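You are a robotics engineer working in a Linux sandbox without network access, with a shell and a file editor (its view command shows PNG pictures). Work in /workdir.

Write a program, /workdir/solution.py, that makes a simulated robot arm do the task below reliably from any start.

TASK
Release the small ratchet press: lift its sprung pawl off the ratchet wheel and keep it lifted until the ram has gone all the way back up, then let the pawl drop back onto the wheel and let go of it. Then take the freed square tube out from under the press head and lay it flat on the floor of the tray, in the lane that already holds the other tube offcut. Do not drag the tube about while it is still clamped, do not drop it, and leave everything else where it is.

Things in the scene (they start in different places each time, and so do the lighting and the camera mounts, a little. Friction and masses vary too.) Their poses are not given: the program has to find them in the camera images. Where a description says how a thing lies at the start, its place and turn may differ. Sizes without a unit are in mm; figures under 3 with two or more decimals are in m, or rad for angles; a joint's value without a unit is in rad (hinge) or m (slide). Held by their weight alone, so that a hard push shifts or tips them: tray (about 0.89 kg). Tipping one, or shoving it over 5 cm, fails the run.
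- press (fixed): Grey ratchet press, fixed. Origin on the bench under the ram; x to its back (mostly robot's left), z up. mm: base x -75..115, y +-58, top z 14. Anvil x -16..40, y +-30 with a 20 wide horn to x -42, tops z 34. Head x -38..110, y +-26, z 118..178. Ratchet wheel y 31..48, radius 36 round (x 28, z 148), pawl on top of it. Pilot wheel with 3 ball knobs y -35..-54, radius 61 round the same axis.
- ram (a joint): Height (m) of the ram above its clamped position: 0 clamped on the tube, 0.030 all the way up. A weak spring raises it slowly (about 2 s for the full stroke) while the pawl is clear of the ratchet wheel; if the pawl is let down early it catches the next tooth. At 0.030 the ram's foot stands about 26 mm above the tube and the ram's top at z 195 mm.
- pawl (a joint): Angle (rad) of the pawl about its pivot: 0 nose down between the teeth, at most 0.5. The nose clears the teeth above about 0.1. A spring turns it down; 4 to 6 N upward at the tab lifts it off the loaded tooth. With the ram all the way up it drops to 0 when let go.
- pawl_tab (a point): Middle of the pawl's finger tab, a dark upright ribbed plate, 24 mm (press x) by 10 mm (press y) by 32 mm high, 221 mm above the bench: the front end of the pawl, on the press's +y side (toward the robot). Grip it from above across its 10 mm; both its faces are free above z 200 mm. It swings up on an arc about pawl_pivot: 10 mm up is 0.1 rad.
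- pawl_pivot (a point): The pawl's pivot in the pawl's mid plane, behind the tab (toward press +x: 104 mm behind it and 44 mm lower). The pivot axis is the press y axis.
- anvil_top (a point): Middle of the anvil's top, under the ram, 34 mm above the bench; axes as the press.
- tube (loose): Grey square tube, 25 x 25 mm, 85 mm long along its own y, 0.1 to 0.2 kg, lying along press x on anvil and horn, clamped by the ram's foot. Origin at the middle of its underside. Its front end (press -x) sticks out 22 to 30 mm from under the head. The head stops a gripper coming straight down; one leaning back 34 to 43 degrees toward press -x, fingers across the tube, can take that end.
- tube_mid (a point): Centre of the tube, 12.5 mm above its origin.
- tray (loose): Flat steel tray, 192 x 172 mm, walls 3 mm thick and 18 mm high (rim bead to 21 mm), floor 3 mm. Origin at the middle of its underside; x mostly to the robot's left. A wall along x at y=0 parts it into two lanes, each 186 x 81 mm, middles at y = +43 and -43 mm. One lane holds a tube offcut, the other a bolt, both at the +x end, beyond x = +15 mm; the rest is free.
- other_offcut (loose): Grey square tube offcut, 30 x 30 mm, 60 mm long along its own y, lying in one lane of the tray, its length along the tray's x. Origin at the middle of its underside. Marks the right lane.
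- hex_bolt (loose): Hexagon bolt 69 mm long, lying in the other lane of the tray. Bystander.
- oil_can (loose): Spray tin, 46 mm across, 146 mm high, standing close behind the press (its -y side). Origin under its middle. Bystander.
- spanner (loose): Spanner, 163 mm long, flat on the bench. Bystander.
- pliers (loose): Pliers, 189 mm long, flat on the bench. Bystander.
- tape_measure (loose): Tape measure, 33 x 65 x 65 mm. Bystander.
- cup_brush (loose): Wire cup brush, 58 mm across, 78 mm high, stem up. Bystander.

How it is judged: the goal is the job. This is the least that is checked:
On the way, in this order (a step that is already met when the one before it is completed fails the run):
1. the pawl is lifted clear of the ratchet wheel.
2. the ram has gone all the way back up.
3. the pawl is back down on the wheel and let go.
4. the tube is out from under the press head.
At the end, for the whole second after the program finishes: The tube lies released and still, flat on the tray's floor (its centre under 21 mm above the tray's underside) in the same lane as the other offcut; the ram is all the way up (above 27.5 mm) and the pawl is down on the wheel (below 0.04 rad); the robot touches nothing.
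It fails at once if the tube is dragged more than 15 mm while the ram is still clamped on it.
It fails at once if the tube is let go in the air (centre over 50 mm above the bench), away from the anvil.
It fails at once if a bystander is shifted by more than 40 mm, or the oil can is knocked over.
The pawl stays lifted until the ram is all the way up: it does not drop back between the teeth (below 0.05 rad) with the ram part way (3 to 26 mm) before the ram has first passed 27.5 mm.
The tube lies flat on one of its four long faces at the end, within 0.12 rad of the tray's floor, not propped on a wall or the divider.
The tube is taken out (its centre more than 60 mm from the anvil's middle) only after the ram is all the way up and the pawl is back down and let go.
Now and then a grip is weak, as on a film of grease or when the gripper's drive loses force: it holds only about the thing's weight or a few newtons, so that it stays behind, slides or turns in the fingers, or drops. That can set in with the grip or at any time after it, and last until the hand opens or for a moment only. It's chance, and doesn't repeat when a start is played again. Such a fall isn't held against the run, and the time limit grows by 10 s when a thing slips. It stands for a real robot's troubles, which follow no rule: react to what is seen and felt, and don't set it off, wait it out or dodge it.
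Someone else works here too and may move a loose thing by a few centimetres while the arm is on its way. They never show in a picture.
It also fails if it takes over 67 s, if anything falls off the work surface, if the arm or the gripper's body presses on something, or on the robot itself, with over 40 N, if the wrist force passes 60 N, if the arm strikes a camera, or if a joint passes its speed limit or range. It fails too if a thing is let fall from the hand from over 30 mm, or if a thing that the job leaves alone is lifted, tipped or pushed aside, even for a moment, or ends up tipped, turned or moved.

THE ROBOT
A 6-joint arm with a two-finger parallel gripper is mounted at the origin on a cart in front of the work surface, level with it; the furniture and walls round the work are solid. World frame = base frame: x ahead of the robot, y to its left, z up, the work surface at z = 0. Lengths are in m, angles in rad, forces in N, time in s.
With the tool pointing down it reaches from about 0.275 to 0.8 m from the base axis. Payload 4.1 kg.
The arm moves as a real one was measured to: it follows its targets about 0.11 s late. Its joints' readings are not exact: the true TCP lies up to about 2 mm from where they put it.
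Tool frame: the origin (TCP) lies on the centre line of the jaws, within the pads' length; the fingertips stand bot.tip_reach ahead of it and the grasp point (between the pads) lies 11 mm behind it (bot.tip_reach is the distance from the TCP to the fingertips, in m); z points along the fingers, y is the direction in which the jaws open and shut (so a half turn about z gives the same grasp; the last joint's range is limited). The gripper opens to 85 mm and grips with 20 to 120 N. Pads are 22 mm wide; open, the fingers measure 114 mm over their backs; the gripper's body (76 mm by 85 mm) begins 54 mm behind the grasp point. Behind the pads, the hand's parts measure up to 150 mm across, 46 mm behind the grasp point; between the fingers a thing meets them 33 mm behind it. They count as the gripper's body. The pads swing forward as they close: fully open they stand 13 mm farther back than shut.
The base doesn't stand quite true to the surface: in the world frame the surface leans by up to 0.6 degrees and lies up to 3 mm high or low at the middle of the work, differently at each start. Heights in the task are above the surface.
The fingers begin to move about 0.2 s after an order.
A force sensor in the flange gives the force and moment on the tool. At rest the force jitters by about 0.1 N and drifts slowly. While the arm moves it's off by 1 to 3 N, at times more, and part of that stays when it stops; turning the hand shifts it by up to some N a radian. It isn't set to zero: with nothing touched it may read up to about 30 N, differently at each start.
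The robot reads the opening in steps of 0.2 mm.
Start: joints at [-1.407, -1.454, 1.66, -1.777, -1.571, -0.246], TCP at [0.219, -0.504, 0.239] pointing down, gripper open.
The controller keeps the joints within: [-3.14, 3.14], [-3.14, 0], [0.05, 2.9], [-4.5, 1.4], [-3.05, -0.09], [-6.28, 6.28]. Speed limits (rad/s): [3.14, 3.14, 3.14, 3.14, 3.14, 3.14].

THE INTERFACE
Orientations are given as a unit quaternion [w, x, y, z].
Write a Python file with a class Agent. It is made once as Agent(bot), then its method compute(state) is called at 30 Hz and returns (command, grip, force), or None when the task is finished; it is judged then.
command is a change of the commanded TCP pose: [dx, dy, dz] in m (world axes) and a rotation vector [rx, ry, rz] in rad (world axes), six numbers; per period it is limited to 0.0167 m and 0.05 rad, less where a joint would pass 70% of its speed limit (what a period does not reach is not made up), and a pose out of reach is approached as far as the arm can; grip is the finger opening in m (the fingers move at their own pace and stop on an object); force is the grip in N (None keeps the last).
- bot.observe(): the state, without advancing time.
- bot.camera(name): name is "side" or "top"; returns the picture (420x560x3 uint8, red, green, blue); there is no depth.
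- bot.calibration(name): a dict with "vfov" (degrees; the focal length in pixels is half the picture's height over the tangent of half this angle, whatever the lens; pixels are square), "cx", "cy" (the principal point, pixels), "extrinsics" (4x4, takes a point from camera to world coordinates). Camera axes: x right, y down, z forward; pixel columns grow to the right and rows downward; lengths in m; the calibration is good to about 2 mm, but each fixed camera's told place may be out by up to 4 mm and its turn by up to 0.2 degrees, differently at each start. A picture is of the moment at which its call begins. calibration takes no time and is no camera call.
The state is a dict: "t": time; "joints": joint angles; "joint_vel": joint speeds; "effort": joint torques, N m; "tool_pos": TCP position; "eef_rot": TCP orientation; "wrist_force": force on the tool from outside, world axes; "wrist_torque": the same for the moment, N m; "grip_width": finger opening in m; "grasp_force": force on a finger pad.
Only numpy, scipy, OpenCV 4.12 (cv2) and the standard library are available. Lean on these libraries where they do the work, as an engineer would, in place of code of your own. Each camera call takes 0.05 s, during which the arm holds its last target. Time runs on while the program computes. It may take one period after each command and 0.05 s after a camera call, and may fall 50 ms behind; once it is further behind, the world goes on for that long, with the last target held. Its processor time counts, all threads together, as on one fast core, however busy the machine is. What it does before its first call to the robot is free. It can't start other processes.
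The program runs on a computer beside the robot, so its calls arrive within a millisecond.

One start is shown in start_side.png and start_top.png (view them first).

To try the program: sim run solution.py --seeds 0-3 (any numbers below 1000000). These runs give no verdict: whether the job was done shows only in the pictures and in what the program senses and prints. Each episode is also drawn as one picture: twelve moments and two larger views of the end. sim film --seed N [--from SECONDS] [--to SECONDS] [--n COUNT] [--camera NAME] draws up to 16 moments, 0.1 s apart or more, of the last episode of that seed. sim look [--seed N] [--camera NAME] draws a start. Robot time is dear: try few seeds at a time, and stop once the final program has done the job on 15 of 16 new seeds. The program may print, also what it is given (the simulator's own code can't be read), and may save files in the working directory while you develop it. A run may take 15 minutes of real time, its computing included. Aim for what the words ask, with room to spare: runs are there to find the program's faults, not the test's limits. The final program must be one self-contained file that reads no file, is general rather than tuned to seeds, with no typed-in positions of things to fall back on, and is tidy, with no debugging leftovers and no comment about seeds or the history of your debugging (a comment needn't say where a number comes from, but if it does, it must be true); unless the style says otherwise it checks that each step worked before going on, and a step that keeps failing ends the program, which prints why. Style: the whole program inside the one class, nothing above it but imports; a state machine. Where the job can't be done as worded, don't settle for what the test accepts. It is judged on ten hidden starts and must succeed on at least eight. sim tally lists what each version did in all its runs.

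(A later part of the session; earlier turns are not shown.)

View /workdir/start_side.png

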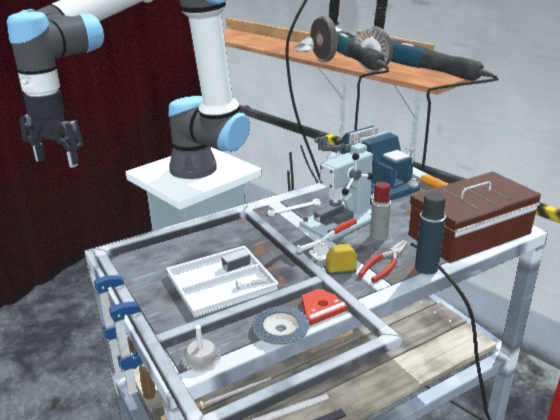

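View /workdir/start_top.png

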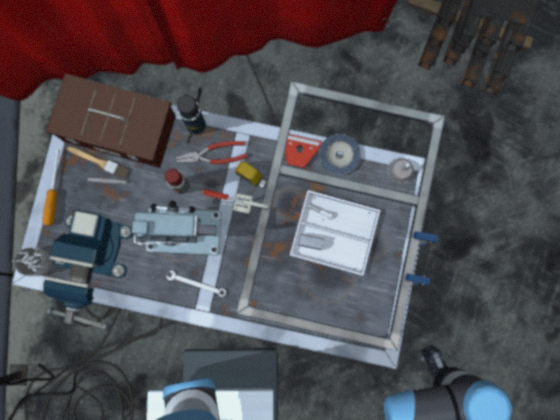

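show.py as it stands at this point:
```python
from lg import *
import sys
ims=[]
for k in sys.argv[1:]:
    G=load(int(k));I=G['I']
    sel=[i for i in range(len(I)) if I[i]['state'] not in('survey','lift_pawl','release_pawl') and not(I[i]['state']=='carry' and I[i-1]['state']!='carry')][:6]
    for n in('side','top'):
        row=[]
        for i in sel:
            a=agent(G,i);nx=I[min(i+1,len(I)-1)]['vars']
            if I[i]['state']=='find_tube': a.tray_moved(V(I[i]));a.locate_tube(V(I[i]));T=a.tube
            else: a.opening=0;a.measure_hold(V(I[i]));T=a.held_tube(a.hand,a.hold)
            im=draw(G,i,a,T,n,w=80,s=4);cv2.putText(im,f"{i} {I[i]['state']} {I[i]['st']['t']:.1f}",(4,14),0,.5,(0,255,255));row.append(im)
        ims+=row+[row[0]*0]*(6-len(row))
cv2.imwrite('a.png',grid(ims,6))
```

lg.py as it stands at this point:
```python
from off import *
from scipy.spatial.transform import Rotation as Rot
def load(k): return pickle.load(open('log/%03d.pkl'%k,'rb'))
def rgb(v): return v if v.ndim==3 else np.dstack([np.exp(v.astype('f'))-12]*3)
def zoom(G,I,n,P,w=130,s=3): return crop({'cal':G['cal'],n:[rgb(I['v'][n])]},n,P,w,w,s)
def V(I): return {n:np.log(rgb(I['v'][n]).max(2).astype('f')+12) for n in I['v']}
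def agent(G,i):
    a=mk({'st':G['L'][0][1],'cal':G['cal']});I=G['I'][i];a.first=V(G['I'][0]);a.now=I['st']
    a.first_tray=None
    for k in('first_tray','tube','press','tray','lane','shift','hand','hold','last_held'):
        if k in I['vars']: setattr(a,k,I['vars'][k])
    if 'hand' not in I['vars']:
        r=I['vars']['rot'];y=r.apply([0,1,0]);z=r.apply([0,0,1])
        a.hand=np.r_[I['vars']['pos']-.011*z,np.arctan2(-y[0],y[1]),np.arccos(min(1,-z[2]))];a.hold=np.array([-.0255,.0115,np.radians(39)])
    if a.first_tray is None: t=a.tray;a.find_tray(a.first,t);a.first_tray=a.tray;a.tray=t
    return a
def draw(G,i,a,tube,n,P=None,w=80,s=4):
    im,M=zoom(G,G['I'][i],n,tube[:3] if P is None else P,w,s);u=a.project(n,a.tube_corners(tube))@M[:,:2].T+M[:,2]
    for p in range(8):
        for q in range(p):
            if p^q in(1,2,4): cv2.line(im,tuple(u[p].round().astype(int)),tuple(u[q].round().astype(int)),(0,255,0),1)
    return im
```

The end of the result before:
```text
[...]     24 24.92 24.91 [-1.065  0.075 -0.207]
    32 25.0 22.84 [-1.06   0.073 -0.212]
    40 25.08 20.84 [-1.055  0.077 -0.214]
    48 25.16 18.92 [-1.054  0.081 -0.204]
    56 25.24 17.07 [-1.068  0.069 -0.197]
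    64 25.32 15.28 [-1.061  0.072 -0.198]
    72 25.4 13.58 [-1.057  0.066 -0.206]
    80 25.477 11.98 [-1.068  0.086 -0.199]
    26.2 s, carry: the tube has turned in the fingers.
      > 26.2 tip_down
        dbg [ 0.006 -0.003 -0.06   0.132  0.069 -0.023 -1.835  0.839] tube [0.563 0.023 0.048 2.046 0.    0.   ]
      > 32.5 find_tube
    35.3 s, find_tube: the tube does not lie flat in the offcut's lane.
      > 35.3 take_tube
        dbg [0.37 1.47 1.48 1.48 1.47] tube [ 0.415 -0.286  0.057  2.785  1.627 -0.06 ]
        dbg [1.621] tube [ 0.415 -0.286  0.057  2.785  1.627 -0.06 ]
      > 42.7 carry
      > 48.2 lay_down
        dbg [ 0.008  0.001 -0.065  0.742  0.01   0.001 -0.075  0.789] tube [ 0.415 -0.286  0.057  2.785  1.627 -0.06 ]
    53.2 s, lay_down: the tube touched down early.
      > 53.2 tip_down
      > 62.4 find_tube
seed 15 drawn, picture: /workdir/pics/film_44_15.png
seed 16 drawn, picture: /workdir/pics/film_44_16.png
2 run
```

```bash
cd /workdir; python3 show.py 486154 486468; sim film --seed 15 --from 26 --to 32.5 --n 16 --camera side; sim film --seed 16 --from 25 --to 63 --n 16 --camera side;python3 - <<'E'
from lg import *
for k in(486154,486468):
  G=load(k);L=[l for l in G['L'] if 26<l[1]['t']<33];print(G['I'][-1]['vars']['tray'],G['I'][-1]['vars']['lane'])
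  for s,st,h,o in L[::5]: print(s,round(st['t'],2),h,st['wrist_force']-L[0][1]['wrist_force'],round(st['grip_width']*1e3,1),round(st['grasp_force'],1))
E
```

View /workdir/a.png

```text
picture: /workdir/pics/part_0_15.png
picture: /workdir/pics/part_1_16.png
[ 0.486 -0.282 -0.002  1.232] 0.043
tip_down 26.41 [ 0.426 -0.324  0.118  1.241  0.698] [0. 0. 0.] 22.6 78.3
tip_down 26.57 [ 0.432 -0.306  0.118  1.236  0.698] [-1.076 -1.315  0.42 ] 22.6 78.3
tip_down 26.74 [ 0.438 -0.286  0.118  1.229  0.698] [ 0.385  0.003 -1.572] 22.6 78.3
tip_down 26.91 [ 0.44  -0.281  0.117  1.228  0.698] [0.487 0.396 0.449] 22.6 78.3
tip_down 27.07 [ 0.44  -0.281  0.106  1.228  0.698] [-1.131  0.397  1.413] 22.6 78.3
tip_down 27.24 [ 0.44  -0.281  0.096  1.228  0.698] [0.33  0.207 0.795] 22.6 78.3
tip_down 27.41 [ 0.44  -0.281  0.095  1.228  0.698] [ 0.175  0.306 -0.226] 22.6 78.3
tip_down 27.57 [ 0.44  -0.281  0.095  1.228  0.698] [0.064 0.288 0.474] 22.6 78.3
tip_down 27.74 [ 0.44  -0.281  0.093  1.228  0.698] [-0.12   0.003  0.323] 22.6 78.3
tip_down 27.91 [ 0.44  -0.281  0.091  1.228  0.698] [ 0.294 -0.467  0.221] 22.6 78.3
tip_down 28.07 [ 0.44  -0.281  0.089  1.228  0.698] [-0.026 -0.067  0.226] 22.6 78.3
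tip_down 28.24 [ 0.44  -0.281  0.087  1.228  0.698] [-0.016  0.066 -0.267] 22.6 78.3
tip_down 28.41 [ 0.44  -0.281  0.085  1.228  0.698] [ 0.54  -0.442  0.432] 22.6 78.3
tip_down 28.57 [ 0.439 -0.284  0.086  1.228  0.698] [-0.697  0.129  6.981] 22.6 79.1
tip_down 28.74 [ 0.437 -0.289  0.086  1.228  0.698] [-0.015  0.626  3.141] 22.6 78.7
tip_down 28.91 [ 0.435 -0.294  0.085  1.228  0.698] [0.584 1.11  5.504] 22.6 79.2
tip_down 29.07 [ 0.434 -0.299  0.084  1.228  0.698] [ 0.51   1.931 13.514] 22.6 80.3
tip_down 29.24 [ 0.432 -0.303  0.084  1.228  0.698] [ 0.861  2.887 17.967] 22.6 80.9
tip_down 29.41 [ 0.431 -0.307  0.084  1.228  0.698] [ 0.774  2.666 17.155] 22.6 80.7
tip_down 29.57 [ 0.429 -0.312  0.084  1.228  0.698] [ 1.231  4.302 20.113] 22.6 81.1
tip_down 29.74 [ 0.428 -0.315  0.084  1.228  0.698] [ 1.519  3.016 20.505] 22.6 81.1
tip_down 29.91 [ 0.426 -0.319  0.084  1.228  0.698] [ 2.08   4.143 22.286] 22.6 81.3
tip_down 30.07 [ 0.425 -0.322  0.083  1.228  0.698] [ 1.766  4.323 22.863] 22.6 81.4
tip_down 30.24 [ 0.424 -0.325  0.083  1.228  0.698] [ 2.133  4.713 24.203] 22.6 81.5
tip_down 30.41 [ 0.423 -0.328  0.083  1.228  0.698] [ 2.051  4.653 25.222] 22.6 81.6
tip_down 30.57 [ 0.422 -0.33   0.083  1.228  0.698] [ 2.164  4.809 26.497] 22.6 81.7
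tip_down 30.74 [ 0.422 -0.332  0.083  1.228  0.698] [ 2.058  5.347 27.754] 22.6 81.8
tip_down 30.91 [ 0.421 -0.334  0.083  1.228  0.698] [ 2.088  5.247 28.396] 22.6 81.8
tip_down 31.07 [ 0.42  -0.336  0.083  1.228  0.698] [ 2.438  6.158 29.045] 22.6 81.8
tip_down 31.24 [ 0.42  -0.337  0.083  1.228  0.698] [ 2.308  6.21  29.093] 22.6 81.9
tip_down 31.41 [ 0.42  -0.337  0.082  1.228  0.698] [ 2.671  6.612 30.391] 22.6 82.0
tip_down 31.57 [ 0.42  -0.338  0.083  1.228  0.698] [ 2.437  6.145 30.974] 22.6 82.0
find_tube 31.74 [ 0.42  -0.338  0.083  1.228  0.698] [ 2.742  6.333 30.42 ] 22.6 82.0
find_tube 31.91 [ 0.42  -0.338  0.083  1.228  0.698] [ 2.681  6.344 30.471] 22.6 82.0
find_tube 32.08 [ 0.42  -0.338  0.083  1.228  0.698] [ 0.764 -0.039  1.323] 36.8 0.0
find_tube 32.24 [ 0.42  -0.338  0.084  1.228  0.698] [0.732 0.193 1.626] 37.0 0.0
find_tube 32.41 [ 0.42  -0.338  0.103  1.228  0.698] [ 0.755 -0.693 -0.252] 37.0 0.0
find_tube 32.58 [ 0.42  -0.338  0.125  1.228  0.698] [0.467 0.834 2.302] 37.0 0.0
find_tube 32.74 [ 0.42  -0.338  0.133  1.228  0.698] [ 0.662 -0.479  1.477] 37.0 0.0
find_tube 32.91 [ 0.42  -0.338  0.147  1.228  0.698] [-0.345 -0.424  0.584] 37.0 0.0
[ 0.449 -0.304  0.001  1.451] 0.043
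carry 26.02 [ 0.399 -0.359  0.118  1.457  0.698] [0. 0. 0.] 23.3 79.8
tip_down 26.19 [ 0.399 -0.36   0.118  1.456  0.698] [ 0.523  0.773 -0.096] 24.2 36.6
tip_down 26.97 [ 0.397 -0.372  0.118  1.432  0.698] [0.089 0.995 0.306] 24.2 36.5
tip_down 27.13 [ 0.396 -0.374  0.115  1.427  0.698] [-0.066  0.158  0.606] 24.2 36.5
tip_down 27.3 [ 0.396 -0.374  0.104  1.427  0.698] [-0.507  1.552 -0.356] 24.2 36.5
tip_down 27.47 [ 0.396 -0.374  0.097  1.427  0.698] [ 0.858  1.581 -0.722] 24.2 36.5
tip_down 27.63 [ 0.396 -0.374  0.097  1.427  0.698] [0.231 1.132 0.257] 24.2 36.5
tip_down 27.8 [ 0.396 -0.374  0.097  1.427  0.698] [0.438 0.94  0.141] 24.2 36.5
tip_down 27.97 [ 0.396 -0.374  0.095  1.427  0.698] [ 0.185  0.927 -0.179] 24.2 36.5
tip_down 28.13 [ 0.396 -0.374  0.093  1.427  0.698] [ 0.275  0.708 -0.443] 24.2 36.5
tip_down 28.3 [ 0.396 -0.373  0.093  1.427  0.698] [-0.699  1.174  9.368] 24.2 37.1
tip_down 28.47 [ 0.397 -0.366  0.094  1.427  0.698] [-0.617  1.217  0.945] 24.2 36.2
tip_down 28.63 [ 0.398 -0.359  0.094  1.427  0.698] [-0.411  0.791  0.07 ] 24.2 36.2
tip_down 28.8 [ 0.399 -0.352  0.094  1.427  0.698] [ 0.136  0.899 -0.015] 24.2 36.2
tip_down 28.97 [ 0.4   -0.346  0.094  1.427  0.698] [ 0.982 -0.135 -0.46 ] 24.2 36.2
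tip_down 29.13 [ 0.401 -0.339  0.093  1.427  0.698] [0.113 0.912 1.062] 24.2 36.2
tip_down 29.3 [ 0.402 -0.333  0.091  1.427  0.698] [0.059 0.682 2.998] 24.2 36.5
tip_down 29.47 [ 0.403 -0.327  0.091  1.427  0.698] [-1.957 -4.61  22.793] 24.2 38.7
tip_down 29.63 [ 0.404 -0.321  0.091  1.427  0.698] [-1.046 -2.507 15.659] 24.2 38.0
tip_down 29.8 [ 0.405 -0.316  0.091  1.427  0.698] [-0.831 -4.132 23.907] 24.2 38.8
tip_down 29.97 [ 0.405 -0.311  0.09   1.427  0.698] [ 0.379 -3.693 19.854] 24.2 38.4
tip_down 30.13 [ 0.406 -0.306  0.09   1.427  0.698] [-1.626 -5.512 26.288] 24.2 39.1
tip_down 30.3 [ 0.407 -0.302  0.09   1.427  0.698] [-0.4   -5.411 24.191] 24.2 38.9
tip_down 30.47 [ 0.407 -0.298  0.09   1.427  0.698] [-0.574 -4.927 27.04 ] 24.2 39.3
tip_down 30.63 [ 0.408 -0.294  0.09   1.427  0.698] [-1.098 -6.113 27.306] 24.2 39.2
tip_down 30.8 [ 0.408 -0.291  0.09   1.427  0.698] [-1.265 -5.71  28.975] 24.2 39.5
tip_down 30.97 [ 0.408 -0.289  0.09   1.427  0.698] [-0.968 -6.456 30.568] 24.2 39.6
tip_down 31.13 [ 0.409 -0.287  0.089  1.427  0.698] [-0.379 -5.66  31.102] 24.2 40.0
tip_down 31.3 [ 0.409 -0.285  0.089  1.427  0.698] [-1.86  -5.892 30.692] 24.2 40.5
tip_down 31.47 [ 0.409 -0.284  0.089  1.427  0.698] [-0.276 -4.662 33.151] 24.2 41.0
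tip_down 31.63 [ 0.409 -0.284  0.089  1.427  0.698] [ 0.476 -4.031 32.149] 24.2 41.1
tip_down 31.8 [ 0.409 -0.284  0.089  1.427  0.698] [-0.048 -4.754 34.779] 24.2 41.5
tip_down 31.97 [ 0.409 -0.285  0.089  1.427  0.698] [-0.085 -4.348 33.472] 24.2 41.4
tip_down 32.13 [ 0.409 -0.286  0.089  1.427  0.698] [-0.353 -2.652 35.598] 24.2 41.4
tip_down 32.3 [ 0.409 -0.287  0.089  1.427  0.698] [ 0.56  -0.212 34.205] 24.2 41.0
tip_down 32.47 [ 0.409 -0.287  0.089  1.427  0.698] [ 0.696  1.482 35.288] 24.2 40.9
find_tube 32.63 [ 0.409 -0.287  0.089  1.427  0.698] [ 0.698  1.275 35.423] 24.2 40.9
find_tube 32.8 [ 0.409 -0.287  0.089  1.427  0.698] [0.082 0.581 1.908] 36.5 0.0
find_tube 32.97 [ 0.409 -0.287  0.089  1.427  0.698] [-0.222  0.509  1.701] 37.2 0.0
```

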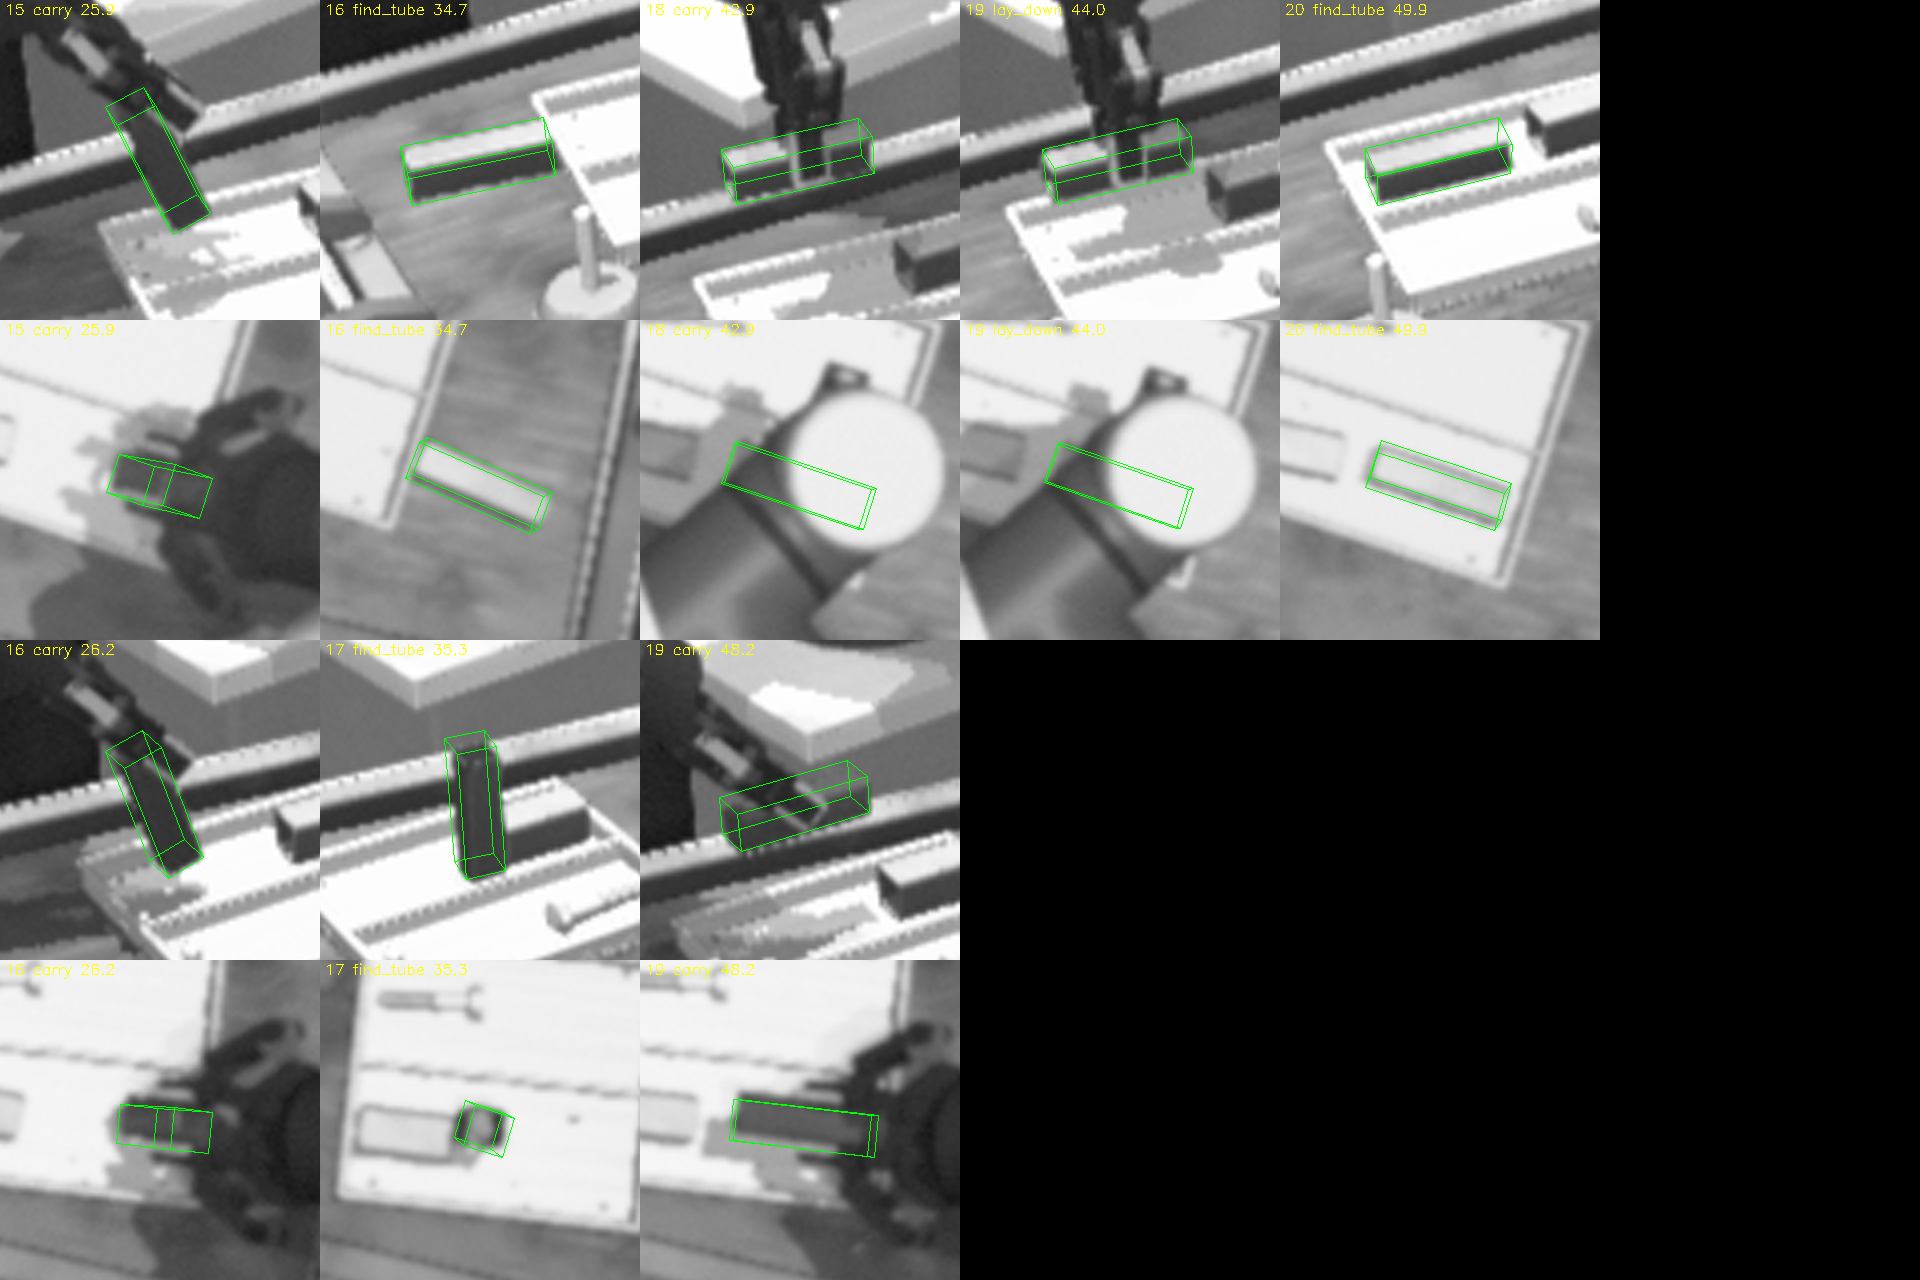

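View /workdir/pics/part_1_16.png

```bash
cd /workdir; python3 - <<'E'
from lg import *
G=load(486468);L=[l for l in G['L'] if 38<l[1]['t']<55];a=agent(G,-1);print(a.hold,a.tray)
for s,st,h,o in L[::10]: print(s,round(st['t'],2),a.local(a.tray,h[:3]),h[3:],(st['tool_pos']-h[:3]-a.turn(h).apply([0,0,.011]))*1e3,st['wrist_force']-L[0][1]['wrist_force'],round(st['grip_width']*1e3,1),st['joints'])
E
```

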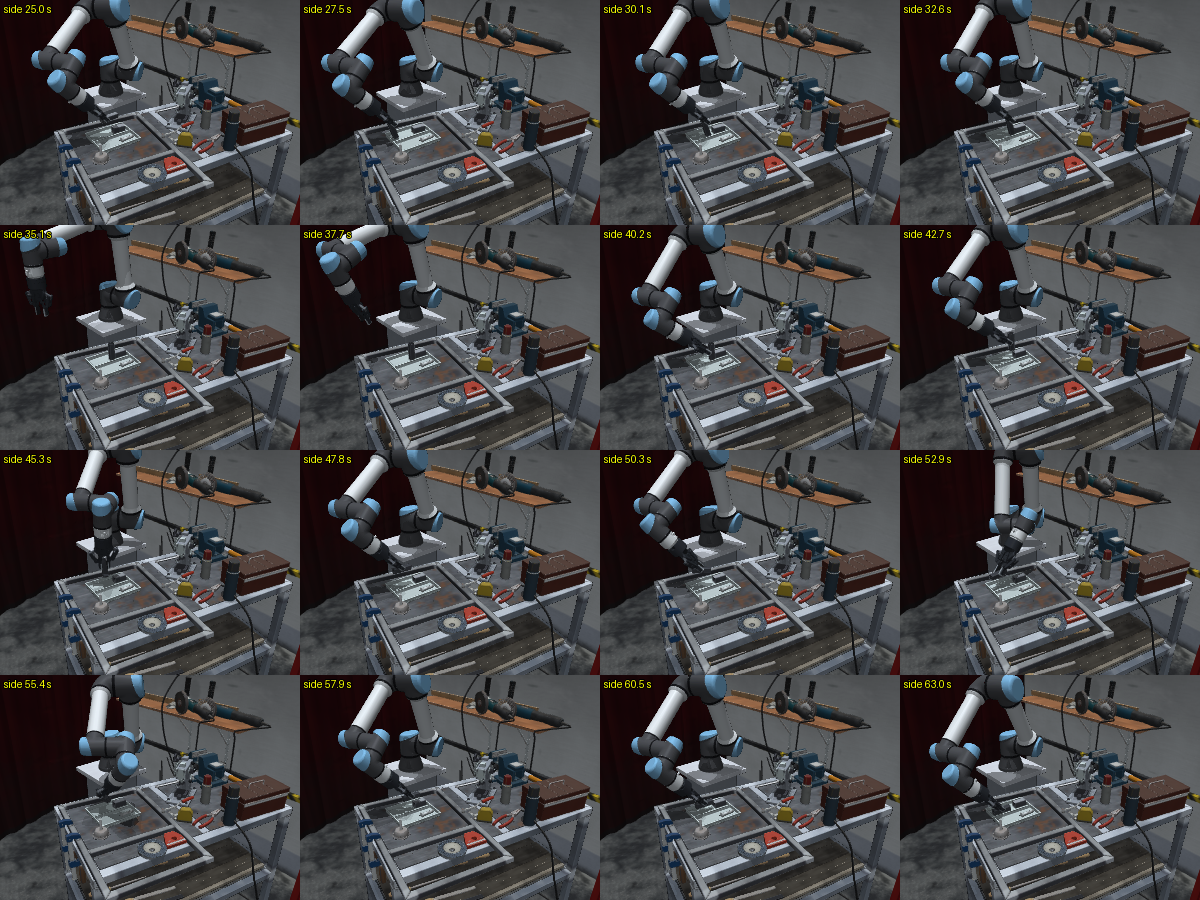

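```text
[ 0.     0.013 -0.733] [ 0.449 -0.304  0.001  1.451]
take_tube 38.01 [-0.087  0.071  0.195] [1.369 0.722] [-19.39  -16.085   5.896] [0. 0. 0.] 45.9 [-1.238 -1.185  1.427 -1.234 -1.306  0.377]
take_tube 38.34 [-0.065  0.05   0.186] [1.275 0.833] [-5.793 -4.594  1.588] [-1.99   1.361  0.936] 45.9 [-1.228 -1.144  1.453 -1.175 -1.141  0.455]
take_tube 38.67 [-0.055  0.048  0.145] [1.274 0.834] [-1.784 -6.358 25.869] [-1.274  1.922  1.024] 45.9 [-1.224 -1.133  1.494 -1.211 -1.11   0.467]
take_tube 39.01 [-0.043  0.046  0.096] [1.274 0.834] [-0.83  -2.531 11.008] [-0.565  0.976  1.274] 45.9 [-1.208 -1.091  1.611 -1.374 -1.1    0.48 ]
take_tube 39.34 [-0.04   0.046  0.093] [1.274 0.834] [-0.898 -2.975  2.827] [-1.485  1.107  1.643] 45.9 [-1.205 -1.082  1.63  -1.403 -1.098  0.482]
take_tube 39.67 [-0.019  0.042  0.074] [1.274 0.834] [-2.473 -8.163  7.7  ] [-0.674  1.652  0.44 ] 45.9 [-1.189 -1.084  1.68  -1.457 -1.087  0.496]
take_tube 40.01 [-0.013  0.041  0.068] [1.274 0.834] [-0.761 -2.479  2.393] [-1.246  0.85   1.287] 45.9 [-1.176 -1.084  1.715 -1.498 -1.079  0.508]
take_tube 40.34 [-0.002  0.039  0.058] [1.274 0.834] [-1.261 -4.08   3.852] [-0.657  1.125  1.5  ] 45.9 [-1.165 -1.083  1.742 -1.53  -1.072  0.516]
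take_tube 40.67 [0.001 0.038 0.056] [1.274 0.834] [-0.038 -0.048  0.093] [-0.285  1.503  1.228] 45.9 [-1.158 -1.081  1.759 -1.552 -1.067  0.523]
take_tube 41.01 [0.001 0.038 0.056] [1.274 0.834] [-0.009 -0.     0.014] [-0.951  1.134  1.346] 45.9 [-1.158 -1.081  1.76  -1.552 -1.067  0.523]
take_tube 41.34 [0.001 0.038 0.056] [1.274 0.834] [ 0.089 -0.088  0.254] [-1.16   0.565  6.389] 23.1 [-1.158 -1.082  1.759 -1.552 -1.067  0.523]
take_tube 41.67 [0.001 0.038 0.067] [1.274 0.834] [-0.078  0.082 -7.251] [-0.773  1.505 -1.502] 23.1 [-1.158 -1.087  1.756 -1.542 -1.067  0.523]
take_tube 42.01 [0.001 0.038 0.071] [1.274 0.834] [-0.015 -0.017 -0.16 ] [-1.258  0.788 -0.146] 23.1 [-1.158 -1.103  1.747 -1.518 -1.068  0.523]
take_tube 42.34 [0.001 0.038 0.082] [1.274 0.834] [ -0.094   0.125 -10.194] [-0.81   1.731 -1.621] 23.1 [-1.158 -1.105  1.746 -1.514 -1.068  0.523]
take_tube 42.67 [0.001 0.038 0.117] [1.274 0.834] [ 0.027 -0.118 -8.644] [-0.725  0.995  0.564] 23.1 [-1.158 -1.153  1.71  -1.431 -1.067  0.523]
carry 43.11 [0.    0.038 0.117] [1.308 0.818] [ 0.154  0.261 -0.006] [-0.967  0.66  -0.385] 23.1 [-1.154 -1.163  1.696 -1.409 -1.076  0.518]
carry 43.44 [-0.001  0.038  0.117] [1.409 0.771] [0.448 0.625 0.083] [-1.309  0.181 -0.096] 23.1 [-1.13  -1.155  1.669 -1.404 -1.125  0.49 ]
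carry 43.77 [-0.003  0.039  0.117] [1.572 0.694] [0.655 1.076 0.117] [-0.759  0.947 -0.367] 23.1 [-1.087 -1.147  1.631 -1.406 -1.213  0.433]
carry 44.11 [-0.005  0.039  0.117] [1.79  0.591] [0.705 1.574 0.106] [-1.579  0.506 -1.21 ] 23.1 [-1.03  -1.149  1.603 -1.432 -1.329  0.341]
carry 44.44 [-0.008  0.039  0.117] [2.056 0.465] [0.574 2.026 0.068] [-1.226 -0.38  -0.497] 23.1 [-0.967 -1.172  1.613 -1.505 -1.457  0.201]
carry 44.77 [-0.012  0.04   0.117] [2.357 0.323] [0.323 2.21  0.041] [ 0.995 -0.996  0.873] 23.1 [-0.913 -1.225  1.678 -1.642 -1.571 -0.004]
carry 45.11 [-0.015  0.04   0.117] [2.682 0.169] [ 0.004  2.143 -0.025] [ 0.695 -0.593 -1.441] 23.1 [-0.886 -1.301  1.792 -1.839 -1.636 -0.286]
carry 45.44 [-0.019  0.041  0.117] [3.018 0.011] [-0.258  1.859 -0.12 ] [1.998 0.915 1.77 ] 23.1 [-0.902 -1.38   1.923 -2.052 -1.614 -0.641]
carry 45.77 [-0.023  0.041  0.117] [ 3.349 -0.146] [-0.339  1.441 -0.251] [1.409 1.348 2.202] 23.1 [-0.968 -1.436  2.021 -2.196 -1.498 -1.04 ]
carry 46.11 [-0.027  0.042  0.117] [ 3.664 -0.294] [-0.204  1.013 -0.409] [2.606 1.911 2.702] 23.1 [-1.056 -1.449  2.051 -2.199 -1.338 -1.45 ]
carry 46.44 [-0.03   0.042  0.117] [ 3.949 -0.429] [ 0.104  0.635 -0.433] [1.245 2.994 2.476] 23.1 [-1.127 -1.411  2.002 -2.061 -1.208 -1.841]
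carry 46.77 [-0.032  0.042  0.117] [ 4.192 -0.544] [ 0.363  0.393 -0.418] [1.921 4.287 2.713] 23.1 [-1.16  -1.337  1.895 -1.853 -1.15  -2.176]
carry 47.11 [-0.035  0.043  0.117] [ 4.384 -0.635] [ 0.467  0.311 -0.357] [2.443 2.824 2.702] 23.1 [-1.163 -1.249  1.772 -1.651 -1.151 -2.429]
carry 47.44 [-0.036  0.043  0.117] [ 4.517 -0.697] [ 0.374  0.234 -0.299] [2.116 3.632 3.247] 23.1 [-1.152 -1.174  1.666 -1.499 -1.177 -2.595]
carry 47.77 [-0.037  0.043  0.117] [ 4.584 -0.729] [ 0.187  0.109 -0.144] [1.225 3.331 2.911] 23.1 [-1.141 -1.126  1.598 -1.41  -1.202 -2.685]
carry 48.11 [-0.037  0.043  0.117] [ 4.593 -0.733] [-0.015  0.02  -0.108] [1.017 4.388 3.744] 23.1 [-1.137 -1.111  1.577 -1.383 -1.211 -2.711]
lay_down 48.85 [-0.037  0.043  0.117] [ 4.575 -0.733] [-0.1    0.028 -0.   ] [0.574 4.153 3.955] 23.1 [-1.138 -1.112  1.579 -1.386 -1.209 -2.707]
lay_down 49.18 [-0.037  0.043  0.116] [ 4.513 -0.733] [-0.218  0.08   0.12 ] [1.406 4.8   3.35 ] 23.1 [-1.148 -1.124  1.6   -1.405 -1.188 -2.678]
lay_down 49.52 [-0.037  0.043  0.115] [ 4.409 -0.733] [-0.34   0.143  0.226] [1.162 4.651 3.112] 23.1 [-1.168 -1.148  1.643 -1.448 -1.149 -2.619]
lay_down 49.85 [-0.037  0.043  0.114] [ 4.262 -0.733] [-0.442  0.255  0.331] [1.755 3.384 3.27 ] 23.1 [-1.197 -1.185  1.711 -1.519 -1.092 -2.526]
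lay_down 50.18 [-0.038  0.043  0.113] [ 4.077 -0.733] [-0.486  0.39   0.425] [2.099 4.062 3.207] 23.1 [-1.231 -1.236  1.805 -1.628 -1.021 -2.393]
lay_down 50.52 [-0.038  0.043  0.112] [ 3.854 -0.733] [-0.482  0.542  0.467] [1.892 3.239 3.731] 23.1 [-1.268 -1.3    1.927 -1.789 -0.945 -2.208]
lay_down 50.85 [-0.038  0.043  0.11 ] [ 3.597 -0.733] [-0.393  0.677  0.507] [2.038 1.374 3.344] 23.1 [-1.3   -1.37   2.072 -2.02  -0.876 -1.955]
lay_down 51.18 [-0.038  0.043  0.108] [ 3.311 -0.733] [-0.216  0.808  0.474] [1.497 1.661 3.098] 23.1 [-1.317 -1.429  2.23  -2.341 -0.84  -1.617]
lay_down 51.52 [-0.039  0.043  0.106] [ 2.998 -0.733] [0.038 0.983 0.386] [2.992 1.134 3.435] 23.1 [-1.301 -1.452  2.373 -2.738 -0.875 -1.198]
lay_down 51.85 [-0.039  0.043  0.104] [ 2.663 -0.733] [0.341 1.103 0.283] [2.186 0.569 4.677] 23.1 [-1.231 -1.43   2.47  -3.123 -1.026 -0.745]
lay_down 52.18 [-0.039  0.043  0.101] [ 2.311 -0.733] [0.673 0.98  0.299] [ 0.624 -0.273  3.759] 23.1 [-1.094 -1.386  2.499 -3.372 -1.303 -0.312]
lay_down 52.52 [-0.04   0.043  0.099] [ 1.948 -0.733] [0.894 0.643 0.316] [-0.081 -1.171  3.453] 23.1 [-0.916 -1.337  2.456 -3.416 -1.657  0.097]
lay_down 52.85 [-0.04   0.043  0.096] [ 1.577 -0.733] [1.027 0.293 0.279] [-0.196 -0.647  2.835] 23.1 [-0.76  -1.293  2.354 -3.249 -1.989  0.52 ]
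tip_down 53.18 [-0.04   0.043  0.096] [ 1.464 -0.733] [ 0.205  0.091 -0.08 ] [-1.129 -0.555  3.225] 23.1 [-0.685 -1.269  2.257 -3.02  -2.162  0.844]
tip_down 53.52 [-0.039  0.043  0.096] [ 1.412 -0.733] [ 0.078 -0.415 -0.182] [-1.634 -1.103  3.5  ] 23.1 [-0.679 -1.267  2.246 -2.989 -2.178  0.881]
tip_down 53.85 [-0.037  0.043  0.096] [ 1.274 -0.733] [ 0.259 -1.023 -0.27 ] [-1.608 -1.471  2.693] 23.1 [-0.657 -1.262  2.203 -2.867 -2.226  1.024]
tip_down 54.18 [-0.034  0.043  0.096] [ 1.059 -0.733] [ 0.46  -1.673 -0.332] [-2.46  -0.914  2.863] 23.1 [-0.631 -1.249  2.118 -2.628 -2.282  1.286]
tip_down 54.52 [-0.03   0.043  0.096] [ 0.779 -0.733] [ 0.599 -2.365 -0.399] [-1.937 -0.793  3.972] 23.1 [-0.618 -1.22   1.985 -2.287 -2.301  1.644]
tip_down 54.85 [-0.025  0.043  0.096] [ 0.449 -0.733] [ 0.475 -2.999 -0.38 ] [-3.11   0.19   3.372] 23.1 [-0.63  -1.162  1.812 -1.92  -2.248  2.031]
```

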